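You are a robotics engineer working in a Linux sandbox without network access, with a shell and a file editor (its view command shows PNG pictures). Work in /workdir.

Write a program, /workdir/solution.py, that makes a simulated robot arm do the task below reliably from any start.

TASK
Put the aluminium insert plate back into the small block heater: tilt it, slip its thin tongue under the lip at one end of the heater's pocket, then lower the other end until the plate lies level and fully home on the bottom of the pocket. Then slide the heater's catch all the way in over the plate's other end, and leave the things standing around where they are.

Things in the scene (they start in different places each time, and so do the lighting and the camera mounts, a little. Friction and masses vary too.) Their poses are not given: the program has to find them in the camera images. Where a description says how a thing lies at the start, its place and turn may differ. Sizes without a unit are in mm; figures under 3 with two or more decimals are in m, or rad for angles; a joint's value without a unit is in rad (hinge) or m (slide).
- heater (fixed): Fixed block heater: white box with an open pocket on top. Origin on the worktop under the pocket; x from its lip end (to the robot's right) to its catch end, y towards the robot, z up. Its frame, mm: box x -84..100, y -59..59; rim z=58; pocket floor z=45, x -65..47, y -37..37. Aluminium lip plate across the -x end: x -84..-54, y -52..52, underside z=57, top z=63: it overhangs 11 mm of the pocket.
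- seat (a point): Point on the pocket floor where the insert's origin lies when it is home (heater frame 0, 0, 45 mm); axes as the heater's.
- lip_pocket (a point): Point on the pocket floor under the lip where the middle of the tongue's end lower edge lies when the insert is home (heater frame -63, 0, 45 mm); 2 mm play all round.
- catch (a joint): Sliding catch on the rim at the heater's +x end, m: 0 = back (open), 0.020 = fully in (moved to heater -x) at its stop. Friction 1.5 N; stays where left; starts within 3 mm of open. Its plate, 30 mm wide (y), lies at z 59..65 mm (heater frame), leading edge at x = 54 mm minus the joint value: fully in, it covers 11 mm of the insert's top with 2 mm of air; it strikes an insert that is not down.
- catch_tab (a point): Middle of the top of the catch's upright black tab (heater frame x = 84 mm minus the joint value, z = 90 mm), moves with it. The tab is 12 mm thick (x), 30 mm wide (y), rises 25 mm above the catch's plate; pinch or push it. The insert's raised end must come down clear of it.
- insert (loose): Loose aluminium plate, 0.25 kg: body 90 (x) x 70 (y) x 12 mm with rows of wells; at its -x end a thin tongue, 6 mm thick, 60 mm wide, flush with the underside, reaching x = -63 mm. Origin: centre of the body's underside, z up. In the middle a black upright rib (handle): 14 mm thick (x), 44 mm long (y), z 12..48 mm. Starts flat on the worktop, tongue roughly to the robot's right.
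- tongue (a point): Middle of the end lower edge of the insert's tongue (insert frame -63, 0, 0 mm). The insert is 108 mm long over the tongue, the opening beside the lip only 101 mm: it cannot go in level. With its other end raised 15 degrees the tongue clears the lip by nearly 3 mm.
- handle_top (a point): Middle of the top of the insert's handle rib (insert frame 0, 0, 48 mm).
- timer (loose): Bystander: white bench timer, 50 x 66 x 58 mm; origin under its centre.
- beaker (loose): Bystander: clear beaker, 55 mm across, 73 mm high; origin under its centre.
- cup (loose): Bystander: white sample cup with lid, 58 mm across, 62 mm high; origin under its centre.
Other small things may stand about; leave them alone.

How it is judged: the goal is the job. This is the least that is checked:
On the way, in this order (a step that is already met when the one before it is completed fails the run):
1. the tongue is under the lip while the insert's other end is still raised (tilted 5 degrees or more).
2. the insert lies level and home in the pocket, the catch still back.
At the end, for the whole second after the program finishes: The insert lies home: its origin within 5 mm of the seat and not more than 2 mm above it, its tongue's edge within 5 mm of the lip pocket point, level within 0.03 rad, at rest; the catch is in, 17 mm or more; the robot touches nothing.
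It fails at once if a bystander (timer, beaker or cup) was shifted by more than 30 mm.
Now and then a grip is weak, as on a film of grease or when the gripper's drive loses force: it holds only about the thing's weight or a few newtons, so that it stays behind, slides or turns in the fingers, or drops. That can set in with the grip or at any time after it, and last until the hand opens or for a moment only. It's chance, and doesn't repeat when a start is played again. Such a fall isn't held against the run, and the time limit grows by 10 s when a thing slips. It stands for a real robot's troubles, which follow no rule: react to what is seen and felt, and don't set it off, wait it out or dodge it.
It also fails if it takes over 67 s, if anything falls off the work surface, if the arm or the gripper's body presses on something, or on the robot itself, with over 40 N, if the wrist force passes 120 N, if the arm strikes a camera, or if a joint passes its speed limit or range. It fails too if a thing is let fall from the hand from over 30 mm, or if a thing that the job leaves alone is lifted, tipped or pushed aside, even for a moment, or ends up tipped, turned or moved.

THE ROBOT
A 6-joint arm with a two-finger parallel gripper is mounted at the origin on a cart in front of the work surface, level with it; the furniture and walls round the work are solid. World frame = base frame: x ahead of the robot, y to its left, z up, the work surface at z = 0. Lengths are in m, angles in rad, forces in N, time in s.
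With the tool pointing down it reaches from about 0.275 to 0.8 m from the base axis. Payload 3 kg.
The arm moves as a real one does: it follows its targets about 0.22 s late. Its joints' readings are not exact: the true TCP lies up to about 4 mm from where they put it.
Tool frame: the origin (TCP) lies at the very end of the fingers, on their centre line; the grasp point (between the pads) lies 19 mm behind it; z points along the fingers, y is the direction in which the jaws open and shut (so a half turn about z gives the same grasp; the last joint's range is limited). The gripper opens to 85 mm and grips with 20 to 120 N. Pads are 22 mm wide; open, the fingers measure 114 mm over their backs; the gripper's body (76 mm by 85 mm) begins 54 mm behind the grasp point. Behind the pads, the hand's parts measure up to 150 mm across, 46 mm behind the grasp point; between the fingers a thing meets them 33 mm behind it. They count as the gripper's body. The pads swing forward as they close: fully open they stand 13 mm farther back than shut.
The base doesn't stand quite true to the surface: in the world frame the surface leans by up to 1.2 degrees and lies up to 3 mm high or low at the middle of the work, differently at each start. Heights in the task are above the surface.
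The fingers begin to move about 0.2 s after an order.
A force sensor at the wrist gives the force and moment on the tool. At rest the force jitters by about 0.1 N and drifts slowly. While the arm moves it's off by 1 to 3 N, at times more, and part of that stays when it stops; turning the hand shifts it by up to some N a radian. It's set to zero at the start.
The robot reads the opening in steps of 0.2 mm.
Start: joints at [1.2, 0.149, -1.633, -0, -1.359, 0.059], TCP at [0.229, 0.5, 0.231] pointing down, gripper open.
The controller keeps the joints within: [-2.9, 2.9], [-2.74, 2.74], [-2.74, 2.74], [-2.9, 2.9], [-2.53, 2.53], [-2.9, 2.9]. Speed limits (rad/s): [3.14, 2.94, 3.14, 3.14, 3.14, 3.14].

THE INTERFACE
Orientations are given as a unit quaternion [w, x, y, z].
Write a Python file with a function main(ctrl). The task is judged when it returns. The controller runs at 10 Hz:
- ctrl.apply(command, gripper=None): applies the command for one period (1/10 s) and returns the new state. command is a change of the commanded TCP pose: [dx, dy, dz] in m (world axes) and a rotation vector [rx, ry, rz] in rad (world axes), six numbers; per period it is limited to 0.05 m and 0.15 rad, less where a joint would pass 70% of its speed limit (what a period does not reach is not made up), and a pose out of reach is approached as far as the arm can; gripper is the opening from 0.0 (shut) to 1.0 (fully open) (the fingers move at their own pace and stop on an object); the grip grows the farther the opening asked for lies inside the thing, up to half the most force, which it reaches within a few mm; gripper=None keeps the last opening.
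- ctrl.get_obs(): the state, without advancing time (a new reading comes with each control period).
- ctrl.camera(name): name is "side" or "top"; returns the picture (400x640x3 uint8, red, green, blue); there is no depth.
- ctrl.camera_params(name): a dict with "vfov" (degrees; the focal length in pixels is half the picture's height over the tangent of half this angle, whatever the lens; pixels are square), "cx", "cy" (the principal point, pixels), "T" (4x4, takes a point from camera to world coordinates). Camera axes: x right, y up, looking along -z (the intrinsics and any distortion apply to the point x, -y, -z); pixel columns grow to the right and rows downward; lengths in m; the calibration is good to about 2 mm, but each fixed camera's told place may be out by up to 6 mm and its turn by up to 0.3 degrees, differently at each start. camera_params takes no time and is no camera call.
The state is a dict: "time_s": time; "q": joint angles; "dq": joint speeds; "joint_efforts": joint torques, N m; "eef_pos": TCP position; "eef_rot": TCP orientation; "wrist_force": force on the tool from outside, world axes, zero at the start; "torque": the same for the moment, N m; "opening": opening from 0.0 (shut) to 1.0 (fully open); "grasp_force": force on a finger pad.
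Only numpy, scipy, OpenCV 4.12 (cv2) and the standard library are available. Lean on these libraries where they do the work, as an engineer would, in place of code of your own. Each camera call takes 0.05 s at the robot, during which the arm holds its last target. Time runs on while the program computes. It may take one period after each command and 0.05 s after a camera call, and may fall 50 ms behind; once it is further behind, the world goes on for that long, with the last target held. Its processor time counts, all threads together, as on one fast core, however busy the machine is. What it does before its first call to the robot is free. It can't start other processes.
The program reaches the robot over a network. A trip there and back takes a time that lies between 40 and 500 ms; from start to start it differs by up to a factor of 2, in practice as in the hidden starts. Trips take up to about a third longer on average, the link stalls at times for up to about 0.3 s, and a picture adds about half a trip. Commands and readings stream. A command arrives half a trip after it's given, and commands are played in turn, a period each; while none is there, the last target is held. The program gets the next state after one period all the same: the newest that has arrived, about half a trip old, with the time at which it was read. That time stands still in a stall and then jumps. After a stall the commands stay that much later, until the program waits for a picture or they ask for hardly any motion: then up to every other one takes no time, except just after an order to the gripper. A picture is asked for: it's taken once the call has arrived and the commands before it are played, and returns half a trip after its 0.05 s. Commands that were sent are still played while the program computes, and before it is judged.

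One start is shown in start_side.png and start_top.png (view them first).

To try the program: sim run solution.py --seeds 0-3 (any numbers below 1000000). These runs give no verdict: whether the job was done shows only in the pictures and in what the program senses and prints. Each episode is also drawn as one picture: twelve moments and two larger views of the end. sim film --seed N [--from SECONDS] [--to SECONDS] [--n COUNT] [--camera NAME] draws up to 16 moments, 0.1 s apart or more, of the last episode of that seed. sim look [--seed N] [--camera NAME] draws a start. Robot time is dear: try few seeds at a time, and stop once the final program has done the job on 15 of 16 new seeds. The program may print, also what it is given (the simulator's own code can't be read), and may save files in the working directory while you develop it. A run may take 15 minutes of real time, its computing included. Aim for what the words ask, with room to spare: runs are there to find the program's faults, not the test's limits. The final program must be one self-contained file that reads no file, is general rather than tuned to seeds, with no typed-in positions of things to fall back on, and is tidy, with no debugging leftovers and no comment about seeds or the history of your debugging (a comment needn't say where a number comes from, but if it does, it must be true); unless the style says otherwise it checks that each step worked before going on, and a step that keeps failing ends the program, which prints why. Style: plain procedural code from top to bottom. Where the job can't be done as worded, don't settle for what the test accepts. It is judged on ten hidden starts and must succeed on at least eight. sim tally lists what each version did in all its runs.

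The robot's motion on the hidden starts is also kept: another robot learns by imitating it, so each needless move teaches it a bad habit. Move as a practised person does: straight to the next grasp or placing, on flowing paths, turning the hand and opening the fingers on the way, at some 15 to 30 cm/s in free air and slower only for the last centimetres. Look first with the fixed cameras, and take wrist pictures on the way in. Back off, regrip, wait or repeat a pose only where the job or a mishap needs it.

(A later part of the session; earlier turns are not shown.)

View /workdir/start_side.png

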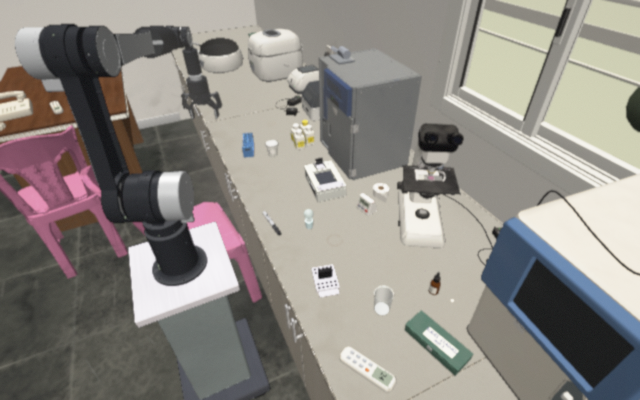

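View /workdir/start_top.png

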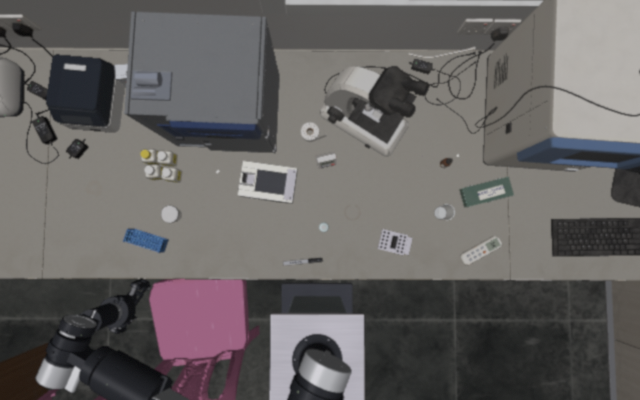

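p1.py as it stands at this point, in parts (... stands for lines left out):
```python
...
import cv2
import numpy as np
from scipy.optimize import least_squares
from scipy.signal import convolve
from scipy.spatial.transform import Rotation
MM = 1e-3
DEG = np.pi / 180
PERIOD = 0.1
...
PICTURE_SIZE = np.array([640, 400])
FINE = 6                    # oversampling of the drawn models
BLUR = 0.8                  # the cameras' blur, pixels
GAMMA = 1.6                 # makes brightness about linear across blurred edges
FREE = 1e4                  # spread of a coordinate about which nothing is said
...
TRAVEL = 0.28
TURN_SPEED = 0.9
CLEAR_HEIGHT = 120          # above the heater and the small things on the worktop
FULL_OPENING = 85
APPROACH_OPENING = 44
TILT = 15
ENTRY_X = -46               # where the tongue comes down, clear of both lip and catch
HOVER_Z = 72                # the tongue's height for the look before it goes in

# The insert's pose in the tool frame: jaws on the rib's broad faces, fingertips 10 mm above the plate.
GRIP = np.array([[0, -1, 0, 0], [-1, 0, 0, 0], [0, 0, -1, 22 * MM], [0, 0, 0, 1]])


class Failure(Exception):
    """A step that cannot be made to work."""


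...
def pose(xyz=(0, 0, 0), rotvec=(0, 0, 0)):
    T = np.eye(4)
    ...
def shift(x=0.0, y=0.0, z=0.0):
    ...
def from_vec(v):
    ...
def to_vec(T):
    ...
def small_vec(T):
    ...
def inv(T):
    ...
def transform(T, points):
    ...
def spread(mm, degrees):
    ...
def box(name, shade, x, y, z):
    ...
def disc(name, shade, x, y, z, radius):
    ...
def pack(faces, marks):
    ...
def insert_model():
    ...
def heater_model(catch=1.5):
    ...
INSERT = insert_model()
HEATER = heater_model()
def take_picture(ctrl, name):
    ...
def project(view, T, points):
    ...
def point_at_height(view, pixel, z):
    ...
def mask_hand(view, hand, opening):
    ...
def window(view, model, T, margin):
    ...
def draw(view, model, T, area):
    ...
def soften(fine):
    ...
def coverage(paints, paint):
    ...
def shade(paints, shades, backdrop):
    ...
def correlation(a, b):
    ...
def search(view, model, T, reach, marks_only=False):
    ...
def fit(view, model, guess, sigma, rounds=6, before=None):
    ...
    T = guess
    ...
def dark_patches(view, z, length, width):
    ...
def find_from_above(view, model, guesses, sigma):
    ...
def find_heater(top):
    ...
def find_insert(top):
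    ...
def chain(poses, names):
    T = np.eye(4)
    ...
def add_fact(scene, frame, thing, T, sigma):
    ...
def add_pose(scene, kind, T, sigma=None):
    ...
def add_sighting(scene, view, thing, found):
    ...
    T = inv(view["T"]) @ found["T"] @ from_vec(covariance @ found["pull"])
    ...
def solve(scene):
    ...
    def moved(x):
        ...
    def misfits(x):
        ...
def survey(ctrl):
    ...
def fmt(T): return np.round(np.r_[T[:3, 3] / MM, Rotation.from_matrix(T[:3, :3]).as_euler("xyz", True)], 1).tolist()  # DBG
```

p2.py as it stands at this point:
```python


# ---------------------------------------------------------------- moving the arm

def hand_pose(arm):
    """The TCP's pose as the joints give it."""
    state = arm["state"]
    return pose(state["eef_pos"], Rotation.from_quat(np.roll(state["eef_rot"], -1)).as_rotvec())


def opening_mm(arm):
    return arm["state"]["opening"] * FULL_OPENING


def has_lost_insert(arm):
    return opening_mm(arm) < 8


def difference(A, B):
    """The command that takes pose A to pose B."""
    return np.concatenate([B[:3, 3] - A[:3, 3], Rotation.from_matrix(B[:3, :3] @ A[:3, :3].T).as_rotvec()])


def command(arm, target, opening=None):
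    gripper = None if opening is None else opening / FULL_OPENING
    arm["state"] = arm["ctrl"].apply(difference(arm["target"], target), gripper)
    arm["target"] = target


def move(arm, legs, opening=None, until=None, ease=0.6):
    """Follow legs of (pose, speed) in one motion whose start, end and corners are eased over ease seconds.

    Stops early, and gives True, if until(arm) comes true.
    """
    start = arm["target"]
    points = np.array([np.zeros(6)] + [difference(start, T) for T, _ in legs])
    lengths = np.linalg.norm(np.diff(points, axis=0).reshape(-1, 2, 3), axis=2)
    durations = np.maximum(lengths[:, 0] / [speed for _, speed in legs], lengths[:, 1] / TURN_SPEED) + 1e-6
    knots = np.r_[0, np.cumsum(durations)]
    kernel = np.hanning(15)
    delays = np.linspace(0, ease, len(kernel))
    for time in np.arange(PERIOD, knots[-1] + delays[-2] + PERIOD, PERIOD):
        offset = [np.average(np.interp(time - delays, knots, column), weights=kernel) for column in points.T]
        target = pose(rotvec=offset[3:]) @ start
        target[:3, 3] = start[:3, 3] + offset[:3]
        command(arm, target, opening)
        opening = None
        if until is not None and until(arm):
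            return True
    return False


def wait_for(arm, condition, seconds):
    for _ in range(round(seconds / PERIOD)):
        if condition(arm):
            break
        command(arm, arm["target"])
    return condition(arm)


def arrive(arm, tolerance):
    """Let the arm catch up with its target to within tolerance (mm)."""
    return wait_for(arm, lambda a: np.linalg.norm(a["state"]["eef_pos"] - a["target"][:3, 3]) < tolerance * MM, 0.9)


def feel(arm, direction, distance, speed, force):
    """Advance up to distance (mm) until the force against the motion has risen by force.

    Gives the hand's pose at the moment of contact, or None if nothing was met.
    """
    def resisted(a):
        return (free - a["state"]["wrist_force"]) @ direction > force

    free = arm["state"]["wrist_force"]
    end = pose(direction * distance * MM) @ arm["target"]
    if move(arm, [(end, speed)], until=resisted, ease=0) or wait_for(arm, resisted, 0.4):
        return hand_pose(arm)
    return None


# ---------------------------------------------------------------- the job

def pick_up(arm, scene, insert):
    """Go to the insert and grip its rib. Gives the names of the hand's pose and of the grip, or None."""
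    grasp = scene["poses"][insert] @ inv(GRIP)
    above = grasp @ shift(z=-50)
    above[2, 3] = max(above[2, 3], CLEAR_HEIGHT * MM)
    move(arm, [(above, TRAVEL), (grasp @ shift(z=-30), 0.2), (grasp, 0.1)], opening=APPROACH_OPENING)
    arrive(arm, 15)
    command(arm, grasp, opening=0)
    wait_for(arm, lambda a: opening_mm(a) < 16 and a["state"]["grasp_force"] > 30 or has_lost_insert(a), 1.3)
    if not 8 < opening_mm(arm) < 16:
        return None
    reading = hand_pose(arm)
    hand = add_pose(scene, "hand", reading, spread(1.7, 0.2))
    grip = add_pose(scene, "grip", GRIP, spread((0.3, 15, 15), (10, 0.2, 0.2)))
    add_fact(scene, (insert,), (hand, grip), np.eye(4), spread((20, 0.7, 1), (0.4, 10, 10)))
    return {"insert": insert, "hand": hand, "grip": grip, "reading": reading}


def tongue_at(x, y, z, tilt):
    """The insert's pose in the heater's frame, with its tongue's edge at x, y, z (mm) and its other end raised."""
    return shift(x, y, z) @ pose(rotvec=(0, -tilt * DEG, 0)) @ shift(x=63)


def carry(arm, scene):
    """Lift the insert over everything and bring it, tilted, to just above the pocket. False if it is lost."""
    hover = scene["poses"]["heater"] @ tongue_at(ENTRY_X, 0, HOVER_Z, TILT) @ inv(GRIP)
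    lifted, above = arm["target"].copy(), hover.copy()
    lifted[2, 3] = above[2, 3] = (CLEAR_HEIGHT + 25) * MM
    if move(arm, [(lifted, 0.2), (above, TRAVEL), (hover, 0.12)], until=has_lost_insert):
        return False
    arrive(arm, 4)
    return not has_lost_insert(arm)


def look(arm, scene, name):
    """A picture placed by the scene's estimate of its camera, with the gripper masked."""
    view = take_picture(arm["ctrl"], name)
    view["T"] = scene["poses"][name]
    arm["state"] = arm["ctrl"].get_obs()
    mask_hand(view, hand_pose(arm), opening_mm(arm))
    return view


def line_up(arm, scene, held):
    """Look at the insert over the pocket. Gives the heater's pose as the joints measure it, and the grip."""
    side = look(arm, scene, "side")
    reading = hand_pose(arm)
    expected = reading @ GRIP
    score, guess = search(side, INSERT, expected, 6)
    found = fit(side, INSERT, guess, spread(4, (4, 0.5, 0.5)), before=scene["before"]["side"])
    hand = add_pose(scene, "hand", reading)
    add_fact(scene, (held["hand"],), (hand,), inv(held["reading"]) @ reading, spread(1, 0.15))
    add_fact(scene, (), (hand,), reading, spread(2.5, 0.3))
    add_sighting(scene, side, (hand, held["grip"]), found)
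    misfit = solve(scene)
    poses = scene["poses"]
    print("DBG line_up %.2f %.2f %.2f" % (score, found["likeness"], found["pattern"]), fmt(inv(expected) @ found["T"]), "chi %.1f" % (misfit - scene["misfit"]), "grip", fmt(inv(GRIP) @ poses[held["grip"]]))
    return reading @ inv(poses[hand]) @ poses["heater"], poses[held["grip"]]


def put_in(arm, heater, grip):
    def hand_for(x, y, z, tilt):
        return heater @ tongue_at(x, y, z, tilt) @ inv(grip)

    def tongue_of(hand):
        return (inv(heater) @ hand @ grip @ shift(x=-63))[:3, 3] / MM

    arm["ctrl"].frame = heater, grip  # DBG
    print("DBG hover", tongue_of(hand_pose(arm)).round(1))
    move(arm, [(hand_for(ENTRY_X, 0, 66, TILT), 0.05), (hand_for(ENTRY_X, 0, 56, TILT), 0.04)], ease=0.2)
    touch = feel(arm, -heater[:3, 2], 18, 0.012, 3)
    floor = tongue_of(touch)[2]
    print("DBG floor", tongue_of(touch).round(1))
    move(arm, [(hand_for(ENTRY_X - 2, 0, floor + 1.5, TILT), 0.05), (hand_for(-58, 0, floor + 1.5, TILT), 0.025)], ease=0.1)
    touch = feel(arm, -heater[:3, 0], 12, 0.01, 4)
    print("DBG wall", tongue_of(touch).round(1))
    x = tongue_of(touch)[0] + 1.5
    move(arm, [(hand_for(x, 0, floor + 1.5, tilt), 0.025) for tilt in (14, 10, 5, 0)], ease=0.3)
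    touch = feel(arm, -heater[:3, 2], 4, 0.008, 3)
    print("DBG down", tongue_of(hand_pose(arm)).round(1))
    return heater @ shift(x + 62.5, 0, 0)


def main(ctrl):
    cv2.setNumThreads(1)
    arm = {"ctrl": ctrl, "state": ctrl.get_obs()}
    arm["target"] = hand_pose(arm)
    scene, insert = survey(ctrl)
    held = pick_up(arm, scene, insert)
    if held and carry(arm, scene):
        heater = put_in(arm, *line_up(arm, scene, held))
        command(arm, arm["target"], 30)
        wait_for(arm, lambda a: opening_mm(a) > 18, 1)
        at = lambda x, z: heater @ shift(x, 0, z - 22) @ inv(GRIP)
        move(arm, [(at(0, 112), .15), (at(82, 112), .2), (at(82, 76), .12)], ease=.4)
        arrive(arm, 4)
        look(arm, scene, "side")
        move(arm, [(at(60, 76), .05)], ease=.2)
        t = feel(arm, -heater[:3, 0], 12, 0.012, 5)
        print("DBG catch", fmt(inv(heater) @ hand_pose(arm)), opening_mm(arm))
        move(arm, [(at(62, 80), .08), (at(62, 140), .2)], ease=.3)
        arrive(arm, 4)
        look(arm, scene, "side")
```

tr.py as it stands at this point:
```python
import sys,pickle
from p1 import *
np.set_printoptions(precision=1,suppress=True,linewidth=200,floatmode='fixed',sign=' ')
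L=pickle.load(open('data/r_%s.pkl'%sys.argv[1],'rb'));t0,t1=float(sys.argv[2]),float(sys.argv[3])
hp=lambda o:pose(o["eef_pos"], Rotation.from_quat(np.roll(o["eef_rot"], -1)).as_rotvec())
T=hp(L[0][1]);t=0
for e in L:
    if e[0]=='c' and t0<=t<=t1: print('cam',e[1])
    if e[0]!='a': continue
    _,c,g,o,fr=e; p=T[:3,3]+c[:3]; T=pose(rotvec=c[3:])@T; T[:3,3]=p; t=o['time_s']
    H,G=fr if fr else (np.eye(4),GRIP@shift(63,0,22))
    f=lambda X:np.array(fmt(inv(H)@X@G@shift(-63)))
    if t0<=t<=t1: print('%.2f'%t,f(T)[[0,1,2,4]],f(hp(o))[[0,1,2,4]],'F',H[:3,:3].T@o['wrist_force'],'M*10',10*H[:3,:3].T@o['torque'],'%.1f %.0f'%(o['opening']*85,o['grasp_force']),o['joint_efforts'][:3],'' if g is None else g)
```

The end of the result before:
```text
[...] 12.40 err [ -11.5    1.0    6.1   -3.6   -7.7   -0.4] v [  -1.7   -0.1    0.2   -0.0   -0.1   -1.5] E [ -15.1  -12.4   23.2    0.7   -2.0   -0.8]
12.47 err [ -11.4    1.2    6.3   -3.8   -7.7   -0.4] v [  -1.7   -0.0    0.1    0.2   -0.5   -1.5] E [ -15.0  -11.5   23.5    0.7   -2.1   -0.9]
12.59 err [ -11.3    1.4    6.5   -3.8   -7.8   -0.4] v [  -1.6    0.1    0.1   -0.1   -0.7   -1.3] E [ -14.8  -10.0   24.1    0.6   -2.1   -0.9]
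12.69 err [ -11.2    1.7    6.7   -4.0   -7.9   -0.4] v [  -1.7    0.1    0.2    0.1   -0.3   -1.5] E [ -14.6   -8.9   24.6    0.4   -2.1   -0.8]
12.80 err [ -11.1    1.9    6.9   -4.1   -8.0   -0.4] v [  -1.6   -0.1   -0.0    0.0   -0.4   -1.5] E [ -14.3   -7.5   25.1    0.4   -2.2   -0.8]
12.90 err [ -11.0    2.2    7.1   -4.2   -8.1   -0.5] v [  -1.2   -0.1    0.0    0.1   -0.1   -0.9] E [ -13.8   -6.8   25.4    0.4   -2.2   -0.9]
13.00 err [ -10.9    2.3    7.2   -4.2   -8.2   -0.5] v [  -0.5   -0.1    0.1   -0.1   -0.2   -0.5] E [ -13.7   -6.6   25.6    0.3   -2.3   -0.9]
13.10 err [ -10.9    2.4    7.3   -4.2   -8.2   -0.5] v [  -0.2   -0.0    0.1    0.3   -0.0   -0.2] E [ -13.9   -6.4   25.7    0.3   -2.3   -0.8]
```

```bash
cd /workdir; python3 - <<'E'
s=open('p1.py').read()
s=s.replace('''
# The insert's pose in the tool''','''
# The arm: each joint's place (mm) in the frame of the one before, and its axis.
JOINTS = [((0, 0, 0), (0, 0, 1)), ((0, 0, 283), (0, 1, 0)), ((0, 18.1, 376.8), (0, -1, 0)),
          ((0, 0, 0), (0, 0, 1)), ((0, -50.4, 504.3), (0, -1, 0)), ((0, 0, 318.6), (0, 0, 1))]
FRICTION_LAG = np.array([3.7, 3.7, 3.4, 2.8, 2.6, 1.1]) * 1e-3     # how far each joint trails its target, rad

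# The insert's pose in the tool''')
open('p1.py','w').write(s)
s=open('p2.py').read()
a=s.index('def command');b=s.index('def move')
s=s[:a]+'''def kinematics(q):
    """The TCP's pose and the Jacobian at joint angles q."""
    T, places, axes = np.eye(4), [], []
    for angle, (place, axis) in zip(q, JOINTS):
        T = T @ pose(np.array(place) * MM, np.array(axis) * angle)
        places.append(T[:3, 3])
        axes.append(T[:3, :3] @ axis)
    return T @ pose(rotvec=(0, 0, np.pi)), np.hstack([np.cross(axes, T[:3, 3] - places), axes]).T


def command(arm, target, opening=None):
    """Send one period's target. Each joint is led by its friction lag, so that it does not stall on reversing."""
    q = arm["q"]
    for _ in range(3):
        T, jacobian = kinematics(q)
        q = q + np.linalg.solve(jacobian, difference(T, target))
    arm["lead"] = np.clip(arm["lead"] + 8 * (q - arm["q"]), -FRICTION_LAG, FRICTION_LAG)
    sent = kinematics(q + arm["lead"])[0]
    state = arm["ctrl"].apply(difference(arm["sent"], sent), None if opening is None else opening / FULL_OPENING)
    arm.update(q=q, target=target, sent=sent, state=state)


'''+s[b:]
s=s.replace('''    arm["target"] = hand_pose(arm)
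''','''    arm.update(q=arm["state"]["q"], lead=np.zeros(6), target=hand_pose(arm), sent=hand_pose(arm))
''').replace('floor + 1.5','floor + 1.2')
open('p2.py','w').write(s)
E
cat p1.py p2.py wrap.py > dev.py; sim run dev.py --seeds 1; python3 tr.py 83809 8 30 | cut -c1-125
```

```text
seed 1: ran (19.46 s, 0.34 s of it while the program computed)
  peaks (forces smoothed over 0.04 s; joint_speed as a share of its limit): {'wrist_N': 98.74, 'joint_speed': 0.22}
  printed:
    LOG 83809
    DBG heater [0.994, 0.999, 0.953, 0.997]
    DBG insert [0.984, 0.98, 0.977, 0.95]
    DBG survey 14.58763587923642 
       heater [601.8, 190.5, -1.5, 0.4, 0.0, 105.5] 
       insert [520.5, -187.8, 0.0, 0.3, 0.3, 64.8]
    DBG line_up 0.79 0.98 0.85 [-1.5, -5.7, 4.4, 1.2, -0.0, -0.3] chi 8.2 grip [-0.1, 0.1, 4.0, 0.1, 0.0, -0.0]
    DBG hover [-45.2  -4.9  73.6]
    DBG floor [-42.8   0.9  53.4]
    DBG wall [-52.6   0.2  52.8]
    DBG down [-50.8  -3.4  59.8]
    DBG catch [64.2, -2.6, 86.3, -179.9, -0.3, -89.8] 30.018735362997656
seed 1 drawn, picture: /workdir/pics/film_11_1.png
1 run
8.02 [597.7 202.1 104.5 -15.1] [596.3 194.0 130.1 -14.8] F [-0.8  1.5 -1.7] M*10 [-2.1 -0.8 -0.1] 12.9 60 [  9.0 -14.9  29.4]
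8.11 [597.7 202.1 104.2 -15.1] [597.3 198.6 121.0 -14.9] F [-0.4  0.5 -2.8] M*10 [-2.6 -0.8 -0.1] 12.9 60 [ 10.1 -17.0  25.0]
8.20 [597.7 202.1 104.2 -15.1] [598.5 200.8 115.0 -15.0] F [-0.3  1.0 -3.4] M*10 [-2.9 -0.7  0.0] 12.9 60 [ 11.0 -16.6  18.0]
8.30 [597.7 202.1 104.2 -15.1] [599.8 201.9 111.2 -15.1] F [-0.8  0.3 -2.3] M*10 [-2.9 -0.8 -0.1] 12.9 60 [ 11.5 -15.6  10.4]
cam side
8.78 [-44.8  -3.7  71.8 -15.2] [-45.0  -4.3  72.5 -15.2] F [ 0.1  0.3 -2.7] M*10 [ 0.2  2.9 -0.0] 12.9 60 [ 11.7 -12.6   9.1]
8.86 [-44.0  -2.9  71.9 -15.2] [-44.9  -4.2  72.4 -15.2] F [-0.0  0.5 -2.5] M*10 [ 0.1  3.0 -0.1] 12.9 60 [ 11.6 -12.7   9.0]
8.96 [-43.1  -0.6  67.7 -15.1] [-44.9  -4.1  72.2 -15.2] F [ 0.2  0.5 -2.5] M*10 [ 0.2  3.0  0.0] 12.9 60 [ 11.8 -15.6   8.5]
9.07 [-42.8   1.7  59.0 -15.1] [-44.6  -3.5  71.0 -15.2] F [-0.2  0.3 -2.4] M*10 [ 0.0  2.9 -0.1] 12.9 60 [ 12.1 -36.7   6.6]
9.16 [-43.0   1.7  55.0 -15.1] [-44.1  -2.3  68.7 -15.2] F [-0.0  0.2 -2.0] M*10 [-0.1  3.0 -0.1] 12.9 60 [ 12.0 -52.9   7.1]
9.28 [-43.1   1.7  52.3 -15.1] [-43.3  -0.1  64.5 -15.2] F [ 0.4  0.4 -2.7] M*10 [ 0.3  2.9  0.1] 12.9 60 [ 11.6 -47.5   9.5]
9.34 [-43.1   1.7  52.1 -15.1] [-43.0   0.6  62.5 -15.2] F [-0.0  0.7 -2.7] M*10 [ 0.2  3.0  0.2] 12.9 60 [ 11.4 -37.2   9.8]
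9.47 [-43.1   1.7  50.9 -15.1] [-42.8   0.4  60.0 -15.1] F [-0.1  0.4 -2.8] M*10 [ 0.2  3.1  0.1] 12.9 60 [ 11.5 -12.4   9.3]
9.57 [-43.2   1.7  49.7 -15.1] [-42.9   0.1  58.4 -15.1] F [ 0.5 -0.0 -1.8] M*10 [-0.1  3.0  0.0] 12.9 60 [11.3 -8.3  8.8] 
9.67 [-43.2   1.7  48.5 -15.1] [-42.8   0.5  56.0 -15.1] F [-0.2  0.0 -2.5] M*10 [-0.0  2.9  0.0] 12.9 60 [ 11.0 -11.7   8.8]
9.78 [-43.3   1.7  47.3 -15.1] [-42.8   0.9  53.4 -15.1] F [ 0.7 -0.3  3.7] M*10 [-0.0  0.9 -0.3] 12.9 61 [ 10.7 -12.0   7.8]
9.87 [-50.1  -1.8  57.3 -14.9] [-42.7   0.7  52.7 -15.2] F [ 0.9 -0.1 12.5] M*10 [ 3.9 -1.1 -0.4] 12.9 62 [10.3 -5.1  5.6] 
9.97 [-53.0  -1.8  58.6 -14.9] [-42.6   0.5  52.3 -15.2] F [  1.4   1.1  17.7] M*10 [ 8.1 -2.8 -0.4] 12.9 63 [ 9.3 -2.5  4.3]
10.07 [-55.4  -0.8  55.9 -14.9] [-42.6   0.4  52.2 -15.2] F [  1.5   1.5  17.5] M*10 [ 9.2 -3.0 -0.4] 12.9 63 [ -1.9 -18.6  1
10.17 [-57.9  -0.1  53.9 -14.9] [-42.6   0.4  52.2 -15.2] F [  1.9   1.9  17.7] M*10 [ 9.8 -3.8 -0.2] 12.9 63 [-12.0 -31.6  1
10.28 [-60.4  -0.1  53.9 -14.9] [-42.9   0.2  52.2 -15.2] F [  5.1   0.6  18.9] M*10 [  7.8 -11.8  -1.8] 12.9 63 [-17.2 -28.4
10.38 [-61.1  -0.1  53.9 -14.9] [-44.7   0.0  52.5 -15.2] F [ 4.0 -0.8 12.6] M*10 [ 3.1 -7.8 -1.5] 12.9 62 [-16.1 -16.1  23.8
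10.47 [-62.1  -0.1  53.9 -14.9] [-47.0   0.1  52.6 -15.2] F [ 3.3 -0.6 10.0] M*10 [ 2.6 -6.1 -1.2] 12.9 62 [-14.7  -8.2  25.5
10.57 [-63.1  -0.1  53.9 -14.9] [-49.6   0.2  52.8 -15.2] F [ 3.0 -0.2  7.7] M*10 [ 2.5 -4.6 -1.0] 12.9 62 [-13.6  -3.4  26.3
10.66 [-64.1  -0.1  53.9 -14.9] [-51.0   0.3  52.8 -15.2] F [ 2.6  0.0  7.1] M*10 [ 2.3 -4.0 -0.9] 12.9 61 [-13.6  -1.5  26.9
10.77 [-65.1  -0.1  53.9 -14.9] [-52.2   0.3  52.7 -15.2] F [ 3.7 -0.1 10.1] M*10 [ 3.2 -6.3 -1.3] 12.9 62 [-14.3  -6.1  25.3
10.88 [-66.1  -0.1  53.9 -14.9] [-52.6   0.2  52.8 -15.2] F [10.6 -0.7 11.0] M*10 [  2.2 -21.2  -2.0] 12.9 62 [-18.9  -5.1  2
10.97 [-64.5  -0.1  53.9 -14.9] [-52.8   0.2  52.8 -15.2] F [14.3 -0.9 11.7] M*10 [  1.7 -29.0  -2.5] 12.9 62 [-21.3  -4.7  2
11.07 [-60.3   0.8  53.6 -14.7] [-52.9   0.2  52.9 -15.3] F [18.5 -1.0 12.0] M*10 [  1.1 -37.7  -3.0] 12.9 62 [-24.0  -4.4  2
11.17 [-58.1   0.2  55.5 -14.5] [-52.9   0.1  52.9 -15.3] F [19.5 -1.3 11.9] M*10 [  1.1 -40.8  -3.1] 12.9 62 [-23.2  -5.0  2
11.27 [-55.7   0.2  55.5 -14.3] [-53.0   0.2  52.9 -15.3] F [19.6 -1.3 11.8] M*10 [  1.0 -40.7  -3.3] 12.9 62 [-12.6 -13.9  1
11.38 [-53.4   0.2  55.5 -14.1] [-52.9   0.2  52.9 -15.3] F [19.6 -1.4 11.9] M*10 [  1.0 -40.6  -3.2] 12.9 62 [  1.7 -29.9  1
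11.47 [-51.1   0.2  55.5 -13.8] [-52.6   0.4  52.8 -15.2] F [ 5.9 -1.0  5.8] M*10 [  0.5 -11.4  -1.3] 12.9 61 [  8.5 -40.4   
11.57 [-49.9   0.1  55.5 -12.6] [-52.4   0.3  52.8 -15.0] F [ 2.8  0.2  9.2] M*10 [ 3.8 -4.8 -0.7] 12.9 62 [ 11.3 -47.0   4.0
11.67 [-49.8   0.1  55.5 -10.6] [-52.0   0.3  52.5 -14.7] F [-3.0  1.0 13.3] M*10 [ 6.0  6.5  0.9] 12.9 63 [ 14.3 -51.7   2.5
11.78 [-49.8   0.1  55.5  -8.4] [-51.3   0.3  52.4 -14.2] F [-4.9  0.8 14.3] M*10 [  7.0  11.4   1.5] 12.9 63 [ 18.5 -50.1   
11.86 [-49.8   0.6  53.8  -6.2] [-50.4   0.3  52.6 -13.5] F [-5.2  1.3 16.6] M*10 [  7.6  12.5   1.7] 12.9 63 [ 19.8 -48.5   
11.97 [-49.9   1.7  51.0  -4.0] [-50.0   0.2  53.0 -11.8] F [-7.1  0.8 19.4] M*10 [  9.2  15.2   2.0] 12.9 64 [ 19.8 -45.6   
12.07 [-49.9   1.6  51.0  -1.8] [-49.8  -0.1  53.3  -9.8] F [-5.1  0.3 21.4] M*10 [  9.7  14.6   1.8] 12.9 64 [ 18.3 -41.0  -
12.15 [-49.8   1.6  51.1  -0.2] [-49.5  -0.3  53.3  -8.3] F [-5.1 -0.2 25.9] M*10 [  9.4  15.9   1.7] 12.9 65 [ 18.3 -30.1  -
12.26 [-49.8   1.6  51.1   0.2] [-50.3  -0.2  55.2  -5.9] F [-10.0  12.0  54.5] M*10 [ 24.4   6.1   3.6] 12.9 69 [ 21.4 -11.4
12.38 [-49.8   1.6  51.1   0.2] [-50.5  -2.5  57.6  -3.5] F [-16.2  10.5  63.4] M*10 [16.7 -2.6  4.8] 12.9 82 [ 21.2   5.2 -1
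12.47 [-49.8   1.6  50.3   0.2] [-50.8  -3.4  59.8  -2.0] F [-14.9  12.1  74.5] M*10 [19.9 -6.4  4.9] 12.9 93 [ 19.7  13.7 -1
12.57 [-49.8   1.6  50.3   0.2] [-50.6  -4.4  61.6  -0.9] F [-15.6  13.8  79.2] M*10 [23.4 -4.7  5.3] 12.9 97 [ 19.1  18.2 -2
12.67 [-49.8   1.6  50.3   0.2] [-50.5  -5.0  62.4  -0.4] F [-15.5  14.5  72.9] M*10 [22.5 -1.0  5.0] 12.9 97 [ 19.5  21.8 -2
12.78 [-49.8   1.6  50.3   0.2] [-50.5  -5.8  61.8  -0.2] F [-13.7   8.4  70.4] M*10 [11.6 -3.2  2.6] 12.9 106 [ 20.2  23.9 -
12.86 [-49.8   1.6  50.3   0.2] [-50.1  -5.3  60.7  -0.2] F [-2.3 -0.3  2.6] M*10 [-1.0  2.8 -0.0] 16.6 3 [ 18.2  15.7 -10.5]
12.97 [-49.8   1.6  50.3   0.2] [-49.1  -0.4  53.1  -0.1] F [-9.4 -2.1 31.7] M*10 [-5.0 11.6 -0.5] 29.8 16 [ 15.0 -10.6   6.2
13.07 [-49.9   1.5  53.6   0.2] [-49.1  -0.4  53.0  -0.1] F [-9.9 -0.7 32.7] M*10 [-1.9 12.6 -0.3] 30.0 17 [15.2 -3.6  5.1] 
13.16 [-50.0  -2.0  62.3   0.1] [-49.1  -0.4  53.0  -0.1] F [-10.1  -0.6  32.7] M*10 [-2.1 12.5 -0.2] 30.0 17 [15.2 -3.5  5.1
13.28 [-51.2  -1.9  73.3   0.1] [-49.1  -0.4  53.0  -0.1] F [-10.1  -0.6  32.7] M*10 [-1.9 12.5 -0.2] 30.0 17 [ 15.0 -12.2   
13.36 [-48.1  -1.7  86.8   0.1] [-49.1  -0.4  53.0  -0.1] F [-10.1  -0.7  32.7] M*10 [-2.0 12.6 -0.2] 30.0 17 [ 14.2 -31.2  1
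13.44 [-39.5  -1.5  95.5  -0.0] [-49.1  -0.3  53.4  -0.1] F [-7.6 -1.9 13.9] M*10 [-4.8 11.1 -0.5] 30.0 8 [ 11.9 -52.6  22.0]
13.57 [-22.1   0.2  93.0  -0.1] [-49.2   3.2  58.1  -0.1] F [-0.3  0.8 -0.5] M*10 [ 0.3  0.1  0.0] 30.0 0 [ 14.7 -74.1  37.3]
13.68 [-2.0  0.3 93.0 -0.1] [-47.1   2.1  72.2  -0.1] F [-0.9  0.3 -0.2] M*10 [-0.0  0.3  0.0] 30.0 0 [ 16.2 -60.4  31.5] 
13.78 [16.9  0.4 92.4 -0.1] [-40.4  -0.5  85.3  -0.1] F [-1.9  0.1  0.3] M*10 [ 0.1  1.6  0.1] 30.0 0 [ 19.8 -44.2  28.4] 
13.88 [29.9 -1.2 87.9 -0.2] [-28.0  -0.9  90.9  -0.1] F [-1.0 -0.3  0.1] M*10 [-0.0  0.2  0.1] 30.0 0 [ 19.1 -42.0  30.2] 
13.97 [32.9  2.4 75.1 -0.1] [-11.2  -1.1  94.5  -0.1] F [ 0.3  0.3  0.4] M*10 [-0.0  0.1 -0.1] 30.0 0 [ 16.5 -13.2  31.6] 
14.06 [33.1  2.4 63.8 -0.1] [ 3.7 -1.9 96.8 -0.2] F [-0.4  0.2  0.7] M*10 [-0.2 -0.1  0.1] 30.0 0 [ 13.0   2.6  29.2] 
14.17 [33.0  2.5 56.3 -0.1] [19.2 -0.6 93.1 -0.1] F [ 0.4 -0.4  2.9] M*10 [-0.1 -0.5 -0.0] 30.0 0 [ 8.8 -1.9 25.3] 
14.28 [33.0  2.5 54.0 -0.1] [28.3 -0.7 84.1 -0.1] F [ 0.3  0.7  1.0] M*10 [ 0.1 -0.3  0.0] 30.0 0 [ 8.4 -7.9  8.3] 
14.36 [33.0  2.5 53.9 -0.1] [31.6 -2.1 76.3 -0.1] F [ 0.5  0.5  0.7] M*10 [-0.2 -0.3  0.0] 30.0 0 [  9.7 -10.4   3.8] 
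14.47 [33.0  2.5 53.9 -0.1] [32.9 -1.8 68.8 -0.1] F [-1.3 10.1 72.7] M*10 [18.9 14.7 -1.6] 30.0 36 [10.8 19.4 -6.1] 
14.57 [33.0  2.5 53.9 -0.1] [33.2 -2.1 68.8 -0.1] F [-3.9 16.1 74.2] M*10 [30.0 19.6 -2.6] 30.0 37 [ 12.4  35.1 -10.9] 
14.68 [33.0  2.5 53.9 -0.1] [33.2 -2.3 68.5 -0.1] F [-3.3 19.5 84.5] M*10 [36.7 19.8 -2.9] 30.0 42 [ 12.8  35.2 -13.0] 
14.77 [33.0  2.5 53.9 -0.1] [33.3 -2.4 68.4 -0.1] F [-3.3 21.1 87.3] M*10 [39.8 19.9 -3.2] 30.0 44 [ 12.8  38.6 -13.8] 
14.86 [33.0  2.5 53.9 -0.1] [33.3 -2.4 68.3 -0.1] F [-3.4 22.0 88.5] M*10 [41.2 20.1 -3.4] 30.0 44 [ 12.9  39.1 -14.2] 
14.97 [33.0  2.5 53.9 -0.1] [33.3 -2.4 68.3 -0.1] F [-3.3 22.5 89.1] M*10 [41.9 20.2 -3.3] 30.0 44 [ 12.9  39.6 -14.4] 
15.07 [33.0  2.5 53.9 -0.1] [33.3 -2.4 68.3 -0.1] F [-3.3 22.6 89.4] M*10 [42.3 20.3 -3.4] 30.0 45 [ 13.0  39.7 -14.5] 
15.18 [33.0  2.5 53.9 -0.1] [33.3 -2.4 68.3 -0.1] F [-3.3 22.6 89.5] M*10 [42.3 20.2 -3.4] 30.0 45 [ 12.9  39.7 -14.5] 
15.26 [33.0  2.5 53.9 -0.1] [33.3 -2.4 68.3 -0.1] F [-3.3 22.6 89.4] M*10 [42.4 20.3 -3.4] 30.0 45 [ 13.0  39.7 -14.5] 
cam side
15.63 [27.8  1.4 55.5 -0.1] [33.3 -2.4 68.3 -0.1] F [-3.4 22.7 89.4] M*10 [42.4 20.3 -3.4] 30.0 45 [ 12.9  39.7 -14.5] 
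15.72 [23.6  0.3 58.5 -0.1] [33.3 -2.4 68.3 -0.1] F [-3.5 22.7 89.5] M*10 [42.4 20.4 -3.5] 30.0 45 [ 12.5  39.4 -14.5] 
15.83 [18.4  0.3 58.6 -0.1] [33.3 -2.4 68.3 -0.1] F [-3.3 22.7 89.5] M*10 [42.4 20.4 -3.4] 30.0 45 [  1.2  32.9 -15.0] 
15.94 [13.2  0.2 58.7 -0.1] [33.3 -2.4 68.3 -0.1] F [-3.4 22.7 89.5] M*10 [42.3 20.3 -3.4] 30.0 45 [-13.3  14.6 -17.8] 
16.04 [ 8.2  0.2 58.7 -0.0] [32.4 -2.7 68.3 -0.1] F [  1.4  25.8  90.0] M*10 [47.8 11.1 -3.8] 30.0 45 [-18.5  -1.1 -22.7] 
16.13 [ 6.0  0.1 58.8 -0.0] [29.4 -2.8 68.1 -0.1] F [  1.5  27.6  95.5] M*10 [50.3 11.8 -4.0] 30.0 48 [-17.8  -4.3 -23.1] 
16.23 [ 6.0  0.1 58.8 -0.0] [25.3 -2.7 68.2 -0.1] F [  3.6  25.8  92.0] M*10 [47.6  7.4 -3.8] 30.0 46 [-16.9  -3.2 -21.3] 
16.34 [ 4.7  0.1 58.8 -0.0] [20.0 -2.7 68.1 -0.1] F [  1.6  26.1  91.9] M*10 [48.6 10.8 -3.9] 30.0 46 [-15.2  -2.8 -20.5] 
16.43 [ 3.5  0.1 58.8 -0.0] [17.0 -2.7 68.1 -0.1] F [  1.5  25.8  91.7] M*10 [48.5 11.1 -3.9] 30.0 46 [-14.4  -2.8 -20.2] 
16.54 [ 2.2  0.1 58.8 -0.0] [15.1 -2.7 68.1 -0.1] F [  1.7  26.2  91.5] M*10 [48.6 10.9 -3.8] 30.0 46 [-15.3  -3.4 -20.5] 
16.63 [  1.0   0.1  58.8   0.0] [14.0 -2.7 68.1 -0.1] F [  1.8  25.9  91.5] M*10 [48.6 11.0 -3.8] 30.0 46 [-15.6  -3.5 -20.6]
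16.73 [-0.3  0.1 58.8  0.0] [12.9 -2.7 68.1 -0.1] F [  5.8  26.3  92.4] M*10 [49.2  3.3 -3.9] 30.0 46 [-16.6  -3.5 -20.8] 
16.84 [-1.5  0.1 58.9  0.0] [12.6 -2.8 68.2 -0.1] F [ 10.7  26.9  91.2] M*10 [50.4 -6.7 -3.8] 30.0 45 [-21.7  -3.5 -20.9] 
16.94 [  2.0   0.0  60.1   0.0] [12.4 -2.9 68.1 -0.1] F [ 15.1  27.3  91.4] M*10 [ 51.0 -15.4  -3.9] 30.0 45 [-24.5  -3.5 -21
17.03 [ 7.6 -1.5 64.0 -0.0] [12.1 -3.0 68.2 -0.2] F [ 19.1  27.6  90.9] M*10 [ 51.4 -23.4  -3.9] 30.0 45 [-27.2  -3.6 -21.2] 
17.12 [12.1 -1.4 72.8 -0.1] [12.0 -3.1 68.2 -0.2] F [ 20.5  27.6  89.3] M*10 [ 51.3 -25.9  -3.8] 30.0 44 [-24.7  -3.9 -20.2] 
17.24 [13.0 -1.2 90.8 -0.1] [12.0 -3.1 68.3 -0.2] F [ 20.1  27.6  87.0] M*10 [ 51.6 -25.3  -3.7] 30.0 43 [ -9.8  -6.5 -10.7] 
17.33 [ 13.0  -1.1 110.5  -0.1] [12.0 -3.1 68.6 -0.2] F [ 17.2  28.1  75.0] M*10 [ 52.2 -22.6  -3.7] 30.0 37 [  2.3 -15.3   2
17.44 [ 13.0  -1.0 123.5  -0.1] [12.4 -1.7 70.4 -0.1] F [  1.6   5.6  20.9] M*10 [10.1  0.6 -0.8] 30.0 10 [  9.2 -46.6  23.0]
17.52 [ 13.0  -1.0 125.9  -0.1] [12.1  0.2 73.3 -0.1] F [ 0.1 -0.4 -1.4] M*10 [-0.0  0.0 -0.1] 30.0 0 [ 12.2 -73.9  37.3] 
17.63 [ 13.0  -1.0 125.9  -0.1] [ 12.2   2.1  89.6   0.0] F [-0.2  1.3 -0.6] M*10 [ 0.2  0.1 -0.1] 30.0 0 [ 11.6 -69.2  34.0]
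17.72 [ 13.0  -1.0 125.9  -0.1] [ 12.9  -0.0 105.5  -0.1] F [ 1.0 -1.0  0.4] M*10 [-0.2 -0.1 -0.0] 30.0 0 [ 11.5 -52.0  27.3]
17.84 [ 13.0  -1.0 125.9  -0.1] [ 13.4  -1.7 120.0  -0.1] F [ 0.5 -0.1  0.8] M*10 [-0.0  0.0  0.2] 30.0 0 [ 11.5 -48.1  27.6]
cam side
```

```bash
cd /workdir; cat > rp.py <<'E'
import pickle,sys,cv2,numpy as np
class R:
    "Plays a log back: pictures in order, states from the same stretch of the log."
    def __init__(s,tag):
        s.L=pickle.load(open('data/r_%s.pkl'%tag,'rb'));s.i=0;s.P={e[1]:e[2] for e in s.L if e[0]=='p'};s.o=s.L[0][1]
    def camera_params(s,n): return s.P[n]
    def camera(s,n):
        while not(s.L[s.i][0]=='c' and s.L[s.i][1]==n): s.i+=1
        im=s.L[s.i][2];s.i+=1
        if s.i<len(s.L) and s.L[s.i][0]=='o': s.o=s.L[s.i][1]
        return im
    def get_obs(s): return s.o
    def apply(s,c,g=None):
        while s.L[s.i][0] in 'op': s.i+=1
        if s.L[s.i][0]=='a': s.o=s.L[s.i][3];s.i+=1
        return s.o
def overlay(M,view,model,T,Z=9):
    c=M.project(view,T,np.array([-.005,0,.01])).astype(int);ar=(slice(c[1]-24,c[1]+24),slice(c[0]-24,c[0]+24))
    im=cv2.cvtColor(cv2.resize(view['image'][ar].astype(np.uint8),None,fx=Z,fy=Z,interpolation=cv2.INTER_CUBIC),cv2.COLOR_GRAY2BGR);o=im.copy()
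    p=cv2.resize(M.draw(view,model,T,ar),im.shape[:2],interpolation=cv2.INTER_NEAREST)
    o[cv2.resize(view['clear'][ar],im.shape[:2],interpolation=cv2.INTER_NEAREST)==0,0]=200
    o[(p!=np.roll(p,1,0))|(p!=np.roll(p,1,1))]=(0,0,255)
    return np.hstack([im,o])
if __name__=='__main__':
    open('cur.py','w').write(open('p1.py').read()+open('p2.py').read())
    import cur as M
    out=[];f0=M.fit
    def fit(view,model,*a,**k):
        r=f0(view,model,*a,**k)
        if k.get('before') is not None: out.append(overlay(M,view,model,r['T']))
        return r
    M.fit=fit
    for tag in sys.argv[1:]:
        print('==',tag)
        try: M.main(R(tag))
        except (IndexError,ValueError) as e: print('end',e)
    while len(out)%2: out.append(out[0]*0)
    cv2.imwrite('a.png',np.vstack([np.hstack(out[i:i+2]) for i in range(0,len(out),2)][:5]))
E
python3 rp.py 83809; python3 tr.py 83809 4.6 8 | cut -c1-125; python3 -c "
import pickle
for e in pickle.load(open('data/r_83809.pkl','rb')):
  if e[0]=='o': print(e[1]['time_s'],e[1]['eef_pos'])"
```

View /workdir/a.png

```text
== 83809
DBG heater [0.994, 0.999, 0.953, 0.997]
DBG insert [0.984, 0.98, 0.977, 0.95]
DBG survey 14.587635879670932 
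   heater [601.8, 190.5, -1.5, 0.4, 0.0, 105.5] 
   insert [520.5, -187.8, 0.0, 0.3, 0.3, 64.8]
DBG line_up 0.79 0.98 0.85 [-1.4, -5.9, 4.3, 1.0, 0.0, -0.3] chi 8.2 grip [-0.1, 0.1, 4.0, 0.1, 0.0, -0.0]
DBG hover [-45.2  -5.   73.6]
DBG floor [-42.8   0.9  53.4]
DBG wall [-52.7   0.2  52.8]
DBG down [-50.8  -3.4  59.8]
DBG catch [64.2, -2.7, 86.3, -179.9, -0.3, -89.8] 30.018735362997656
4.62 [ 517.7 -189.8   18.7    0.5] [ 518.8 -189.2   34.6    0.4] F [-0.3  0.3  0.0] M*10 [ 0.1  0.2 -0.1] 44.1 0 [-11.7  -9.9
4.72 [ 517.7 -189.8   18.7    0.5] [ 518.2 -189.3   27.0    0.4] F [-0.3 -0.1 -0.2] M*10 [ 0.0  0.1  0.1] 44.1 0 [-11.7 -10.6
4.82 [ 517.7 -189.8   18.7    0.5] [ 518.1 -189.4   22.9    0.5] F [-0.6  0.3 -0.2] M*10 [-0.0 -0.0  0.0] 44.1 0 [-11.7  -9.9
4.92 [ 517.7 -189.8   18.7    0.5] [ 518.1 -189.5   21.0    0.5] F [-0.7  0.2 -0.1] M*10 [-0.1  0.0 -0.0] 44.1 0 [-11.7  -8.4
5.02 [ 517.7 -189.8   18.7    0.5] [ 518.1 -189.5   20.2    0.5] F [-0.6 -0.0  0.2] M*10 [ 0.0 -0.1  0.2] 40.4 0 [-11.8  -7.2
5.12 [ 517.7 -189.8   18.7    0.5] [ 518.1 -189.6   19.8    0.5] F [-0.5  0.2  0.2] M*10 [ 0.0 -0.0 -0.1] 25.9 0 [-11.7  -6.7
5.22 [ 517.7 -189.8   18.7    0.5] [ 518.2 -189.7   19.8    0.5] F [ 3.8 -1.1  4.8] M*10 [-2.9 -4.5 -0.1] 12.9 61 [-11.8  -5.
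5.32 [ 517.7 -189.8   20.1    0.5] [ 518.2 -189.7   19.8    0.5] F [-0.5  3.0 13.0] M*10 [ 4.2  0.8 -0.4] 12.9 62 [-11.9  -5.
5.41 [ 521.1 -190.8   27.1    0.4] [ 518.2 -189.7   19.8    0.5] F [-0.6  3.0 12.8] M*10 [ 4.1  0.8 -0.3] 12.9 62 [-11.9  -5.
5.50 [ 521.9 -190.9   34.4    0.4] [ 518.2 -189.7   19.8    0.5] F [-0.5  3.0 12.9] M*10 [ 4.2  1.0 -0.3] 12.9 62 [-11.8  -7.
5.59 [ 521.8 -190.7   47.7    0.3] [ 518.3 -189.7   19.8    0.5] F [-0.5  3.1 12.8] M*10 [ 4.3  0.9 -0.3] 12.9 62 [-11.9 -21.
5.72 [ 521.8 -190.4   65.7    0.3] [ 518.2 -189.7   19.8    0.5] F [ 0.8  1.9  2.7] M*10 [ 2.2 -1.6 -0.1] 12.9 61 [-11.9 -55.
5.81 [ 521.7 -190.1   85.6    0.3] [ 516.7 -189.3   22.2    0.5] F [-0.7 -0.1 -3.6] M*10 [-0.0 -0.4 -0.0] 12.9 60 [-11.9 -74.
5.92 [ 521.8 -189.2  105.5    0.2] [ 516.0 -189.1   33.6    0.5] F [-1.9  1.1 -4.3] M*10 [ 0.4  0.3 -0.1] 12.9 60 [-11.9 -70.
6.01 [ 523.4 -183.3  123.9    0.0] [ 519.0 -190.0   50.1    0.5] F [-0.9  0.1 -2.4] M*10 [ 0.2 -0.1 -0.0] 12.9 60 [-11.9 -64.
6.10 [ 525.0 -175.1  138.0   -0.3] [ 520.8 -190.6   68.1    0.5] F [-0.7  0.6 -2.4] M*10 [ 0.2 -0.1  0.0] 12.9 60 [-11.1 -57.
6.22 [ 528.3 -158.3  145.8   -0.9] [ 521.1 -190.8   90.3    0.5] F [-0.8  1.3 -1.2] M*10 [ 0.2  0.2 -0.1] 12.9 60 [ -0.0 -56.
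6.31 [ 533.1 -134.1  148.3   -1.8] [ 520.9 -190.7  107.3    0.5] F [-0.7 -0.6 -3.0] M*10 [-0.5  0.3  0.0] 12.9 60 [ 16.3 -53.
6.42 [ 537.6 -106.8  144.7   -2.8] [ 522.0 -185.9  124.9    0.3] F [-0.8 -0.3 -1.5] M*10 [-1.0  0.4 -0.1] 12.9 60 [ 20.8 -49.
6.52 [543.1 -79.3 144.5  -3.9] [ 525.3 -172.2  136.7   -0.4] F [-1.0 -1.3 -2.0] M*10 [-0.8  0.3 -0.2] 12.9 60 [ 21.7 -45.9  2
6.58 [548.6 -51.8 144.5  -5.0] [ 528.3 -159.0  141.7   -0.9] F [-1.7 -0.4 -1.0] M*10 [-0.8  0.1 -0.1] 12.9 60 [ 21.0 -41.4  3
6.68 [554.0 -24.4 144.5  -6.1] [ 533.2 -135.2  144.7   -1.8] F [-2.0 -1.7 -2.5] M*10 [-0.4 -0.1 -0.1] 12.9 60 [ 18.2 -41.6  3
6.81 [559.5   3.1 144.5  -7.2] [ 539.6 -103.2  146.6   -3.0] F [-1.4  0.5 -4.8] M*10 [-0.7  0.3  0.1] 12.9 60 [ 18.0 -16.6  3
6.92 [565.0  30.6 144.5  -8.3] [546.1 -74.3 149.4  -4.1] F [-2.5  0.9 -3.0] M*10 [-0.8  0.3  0.0] 12.9 60 [ 17.5   4.7  33.5]
7.01 [570.5  58.0 144.5  -9.4] [551.4 -49.4 150.3  -5.1] F [-1.8 -0.0 -3.1] M*10 [-1.1  0.2 -0.0] 12.9 60 [ 17.3   2.5  33.8]
7.11 [576.0  85.5 144.5 -10.5] [556.9 -22.0 150.3  -6.2] F [-1.3  2.0 -1.9] M*10 [-1.2  0.1 -0.1] 12.9 60 [ 17.1   0.9  34.5]
7.19 [581.5 113.0 144.5 -11.6] [561.5   0.8 150.3  -7.1] F [-1.2  0.9 -3.4] M*10 [-1.5  0.1 -0.0] 12.9 60 [ 17.0   1.1  34.7]
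7.31 [586.9 140.4 144.4 -12.7] [568.0  32.8 150.4  -8.4] F [-1.6 -1.5 -2.6] M*10 [-1.6 -0.1 -0.1] 12.9 60 [ 16.8   1.4  34.9]
7.42 [592.1 166.3 143.7 -13.7] [574.0  62.6 150.6  -9.6] F [-0.3 -0.5 -2.8] M*10 [-1.8  0.0 -0.1] 12.9 60 [ 16.6   1.4  35.2]
7.50 [596.1 186.4 140.5 -14.5] [578.6  85.5 150.7 -10.5] F [-0.4 -1.2 -1.2] M*10 [-2.1 -0.2  0.0] 12.9 60 [ 16.5   1.5  35.4]
7.60 [600.1 198.4 133.6 -14.9] [584.1 112.9 150.8 -11.6] F [-0.8 -0.1 -3.1] M*10 [-2.3 -0.2 -0.0] 12.9 60 [ 15.8   0.8  35.2]
7.72 [597.6 201.8 120.8 -15.1] [590.3 143.7 150.4 -12.8] F [-0.0 -0.0 -1.8] M*10 [-2.1 -0.4 -0.1] 12.9 60 [13.7 -2.1 32.9] 
7.82 [597.7 202.2 111.9 -15.1] [594.9 166.8 148.0 -13.7] F [-1.4  1.0  0.1] M*10 [-2.0 -1.0 -0.1] 12.9 60 [11.4 -1.2 29.4] 
7.88 [597.7 202.1 106.5 -15.1] [596.5 179.1 144.0 -14.2] F [ 0.3  1.3 -2.6] M*10 [-1.8 -1.2 -0.2] 12.9 60 [ 9.5 -7.3 26.0] 
0.0 [0.2290427  0.4997687  0.23074766]
8.5667 [0.59879754 0.20226862 0.10634078]
15.5333 [0.57278894 0.28356179 0.0851174 ]
18.1 [0.57701572 0.26421461 0.14167588]
```

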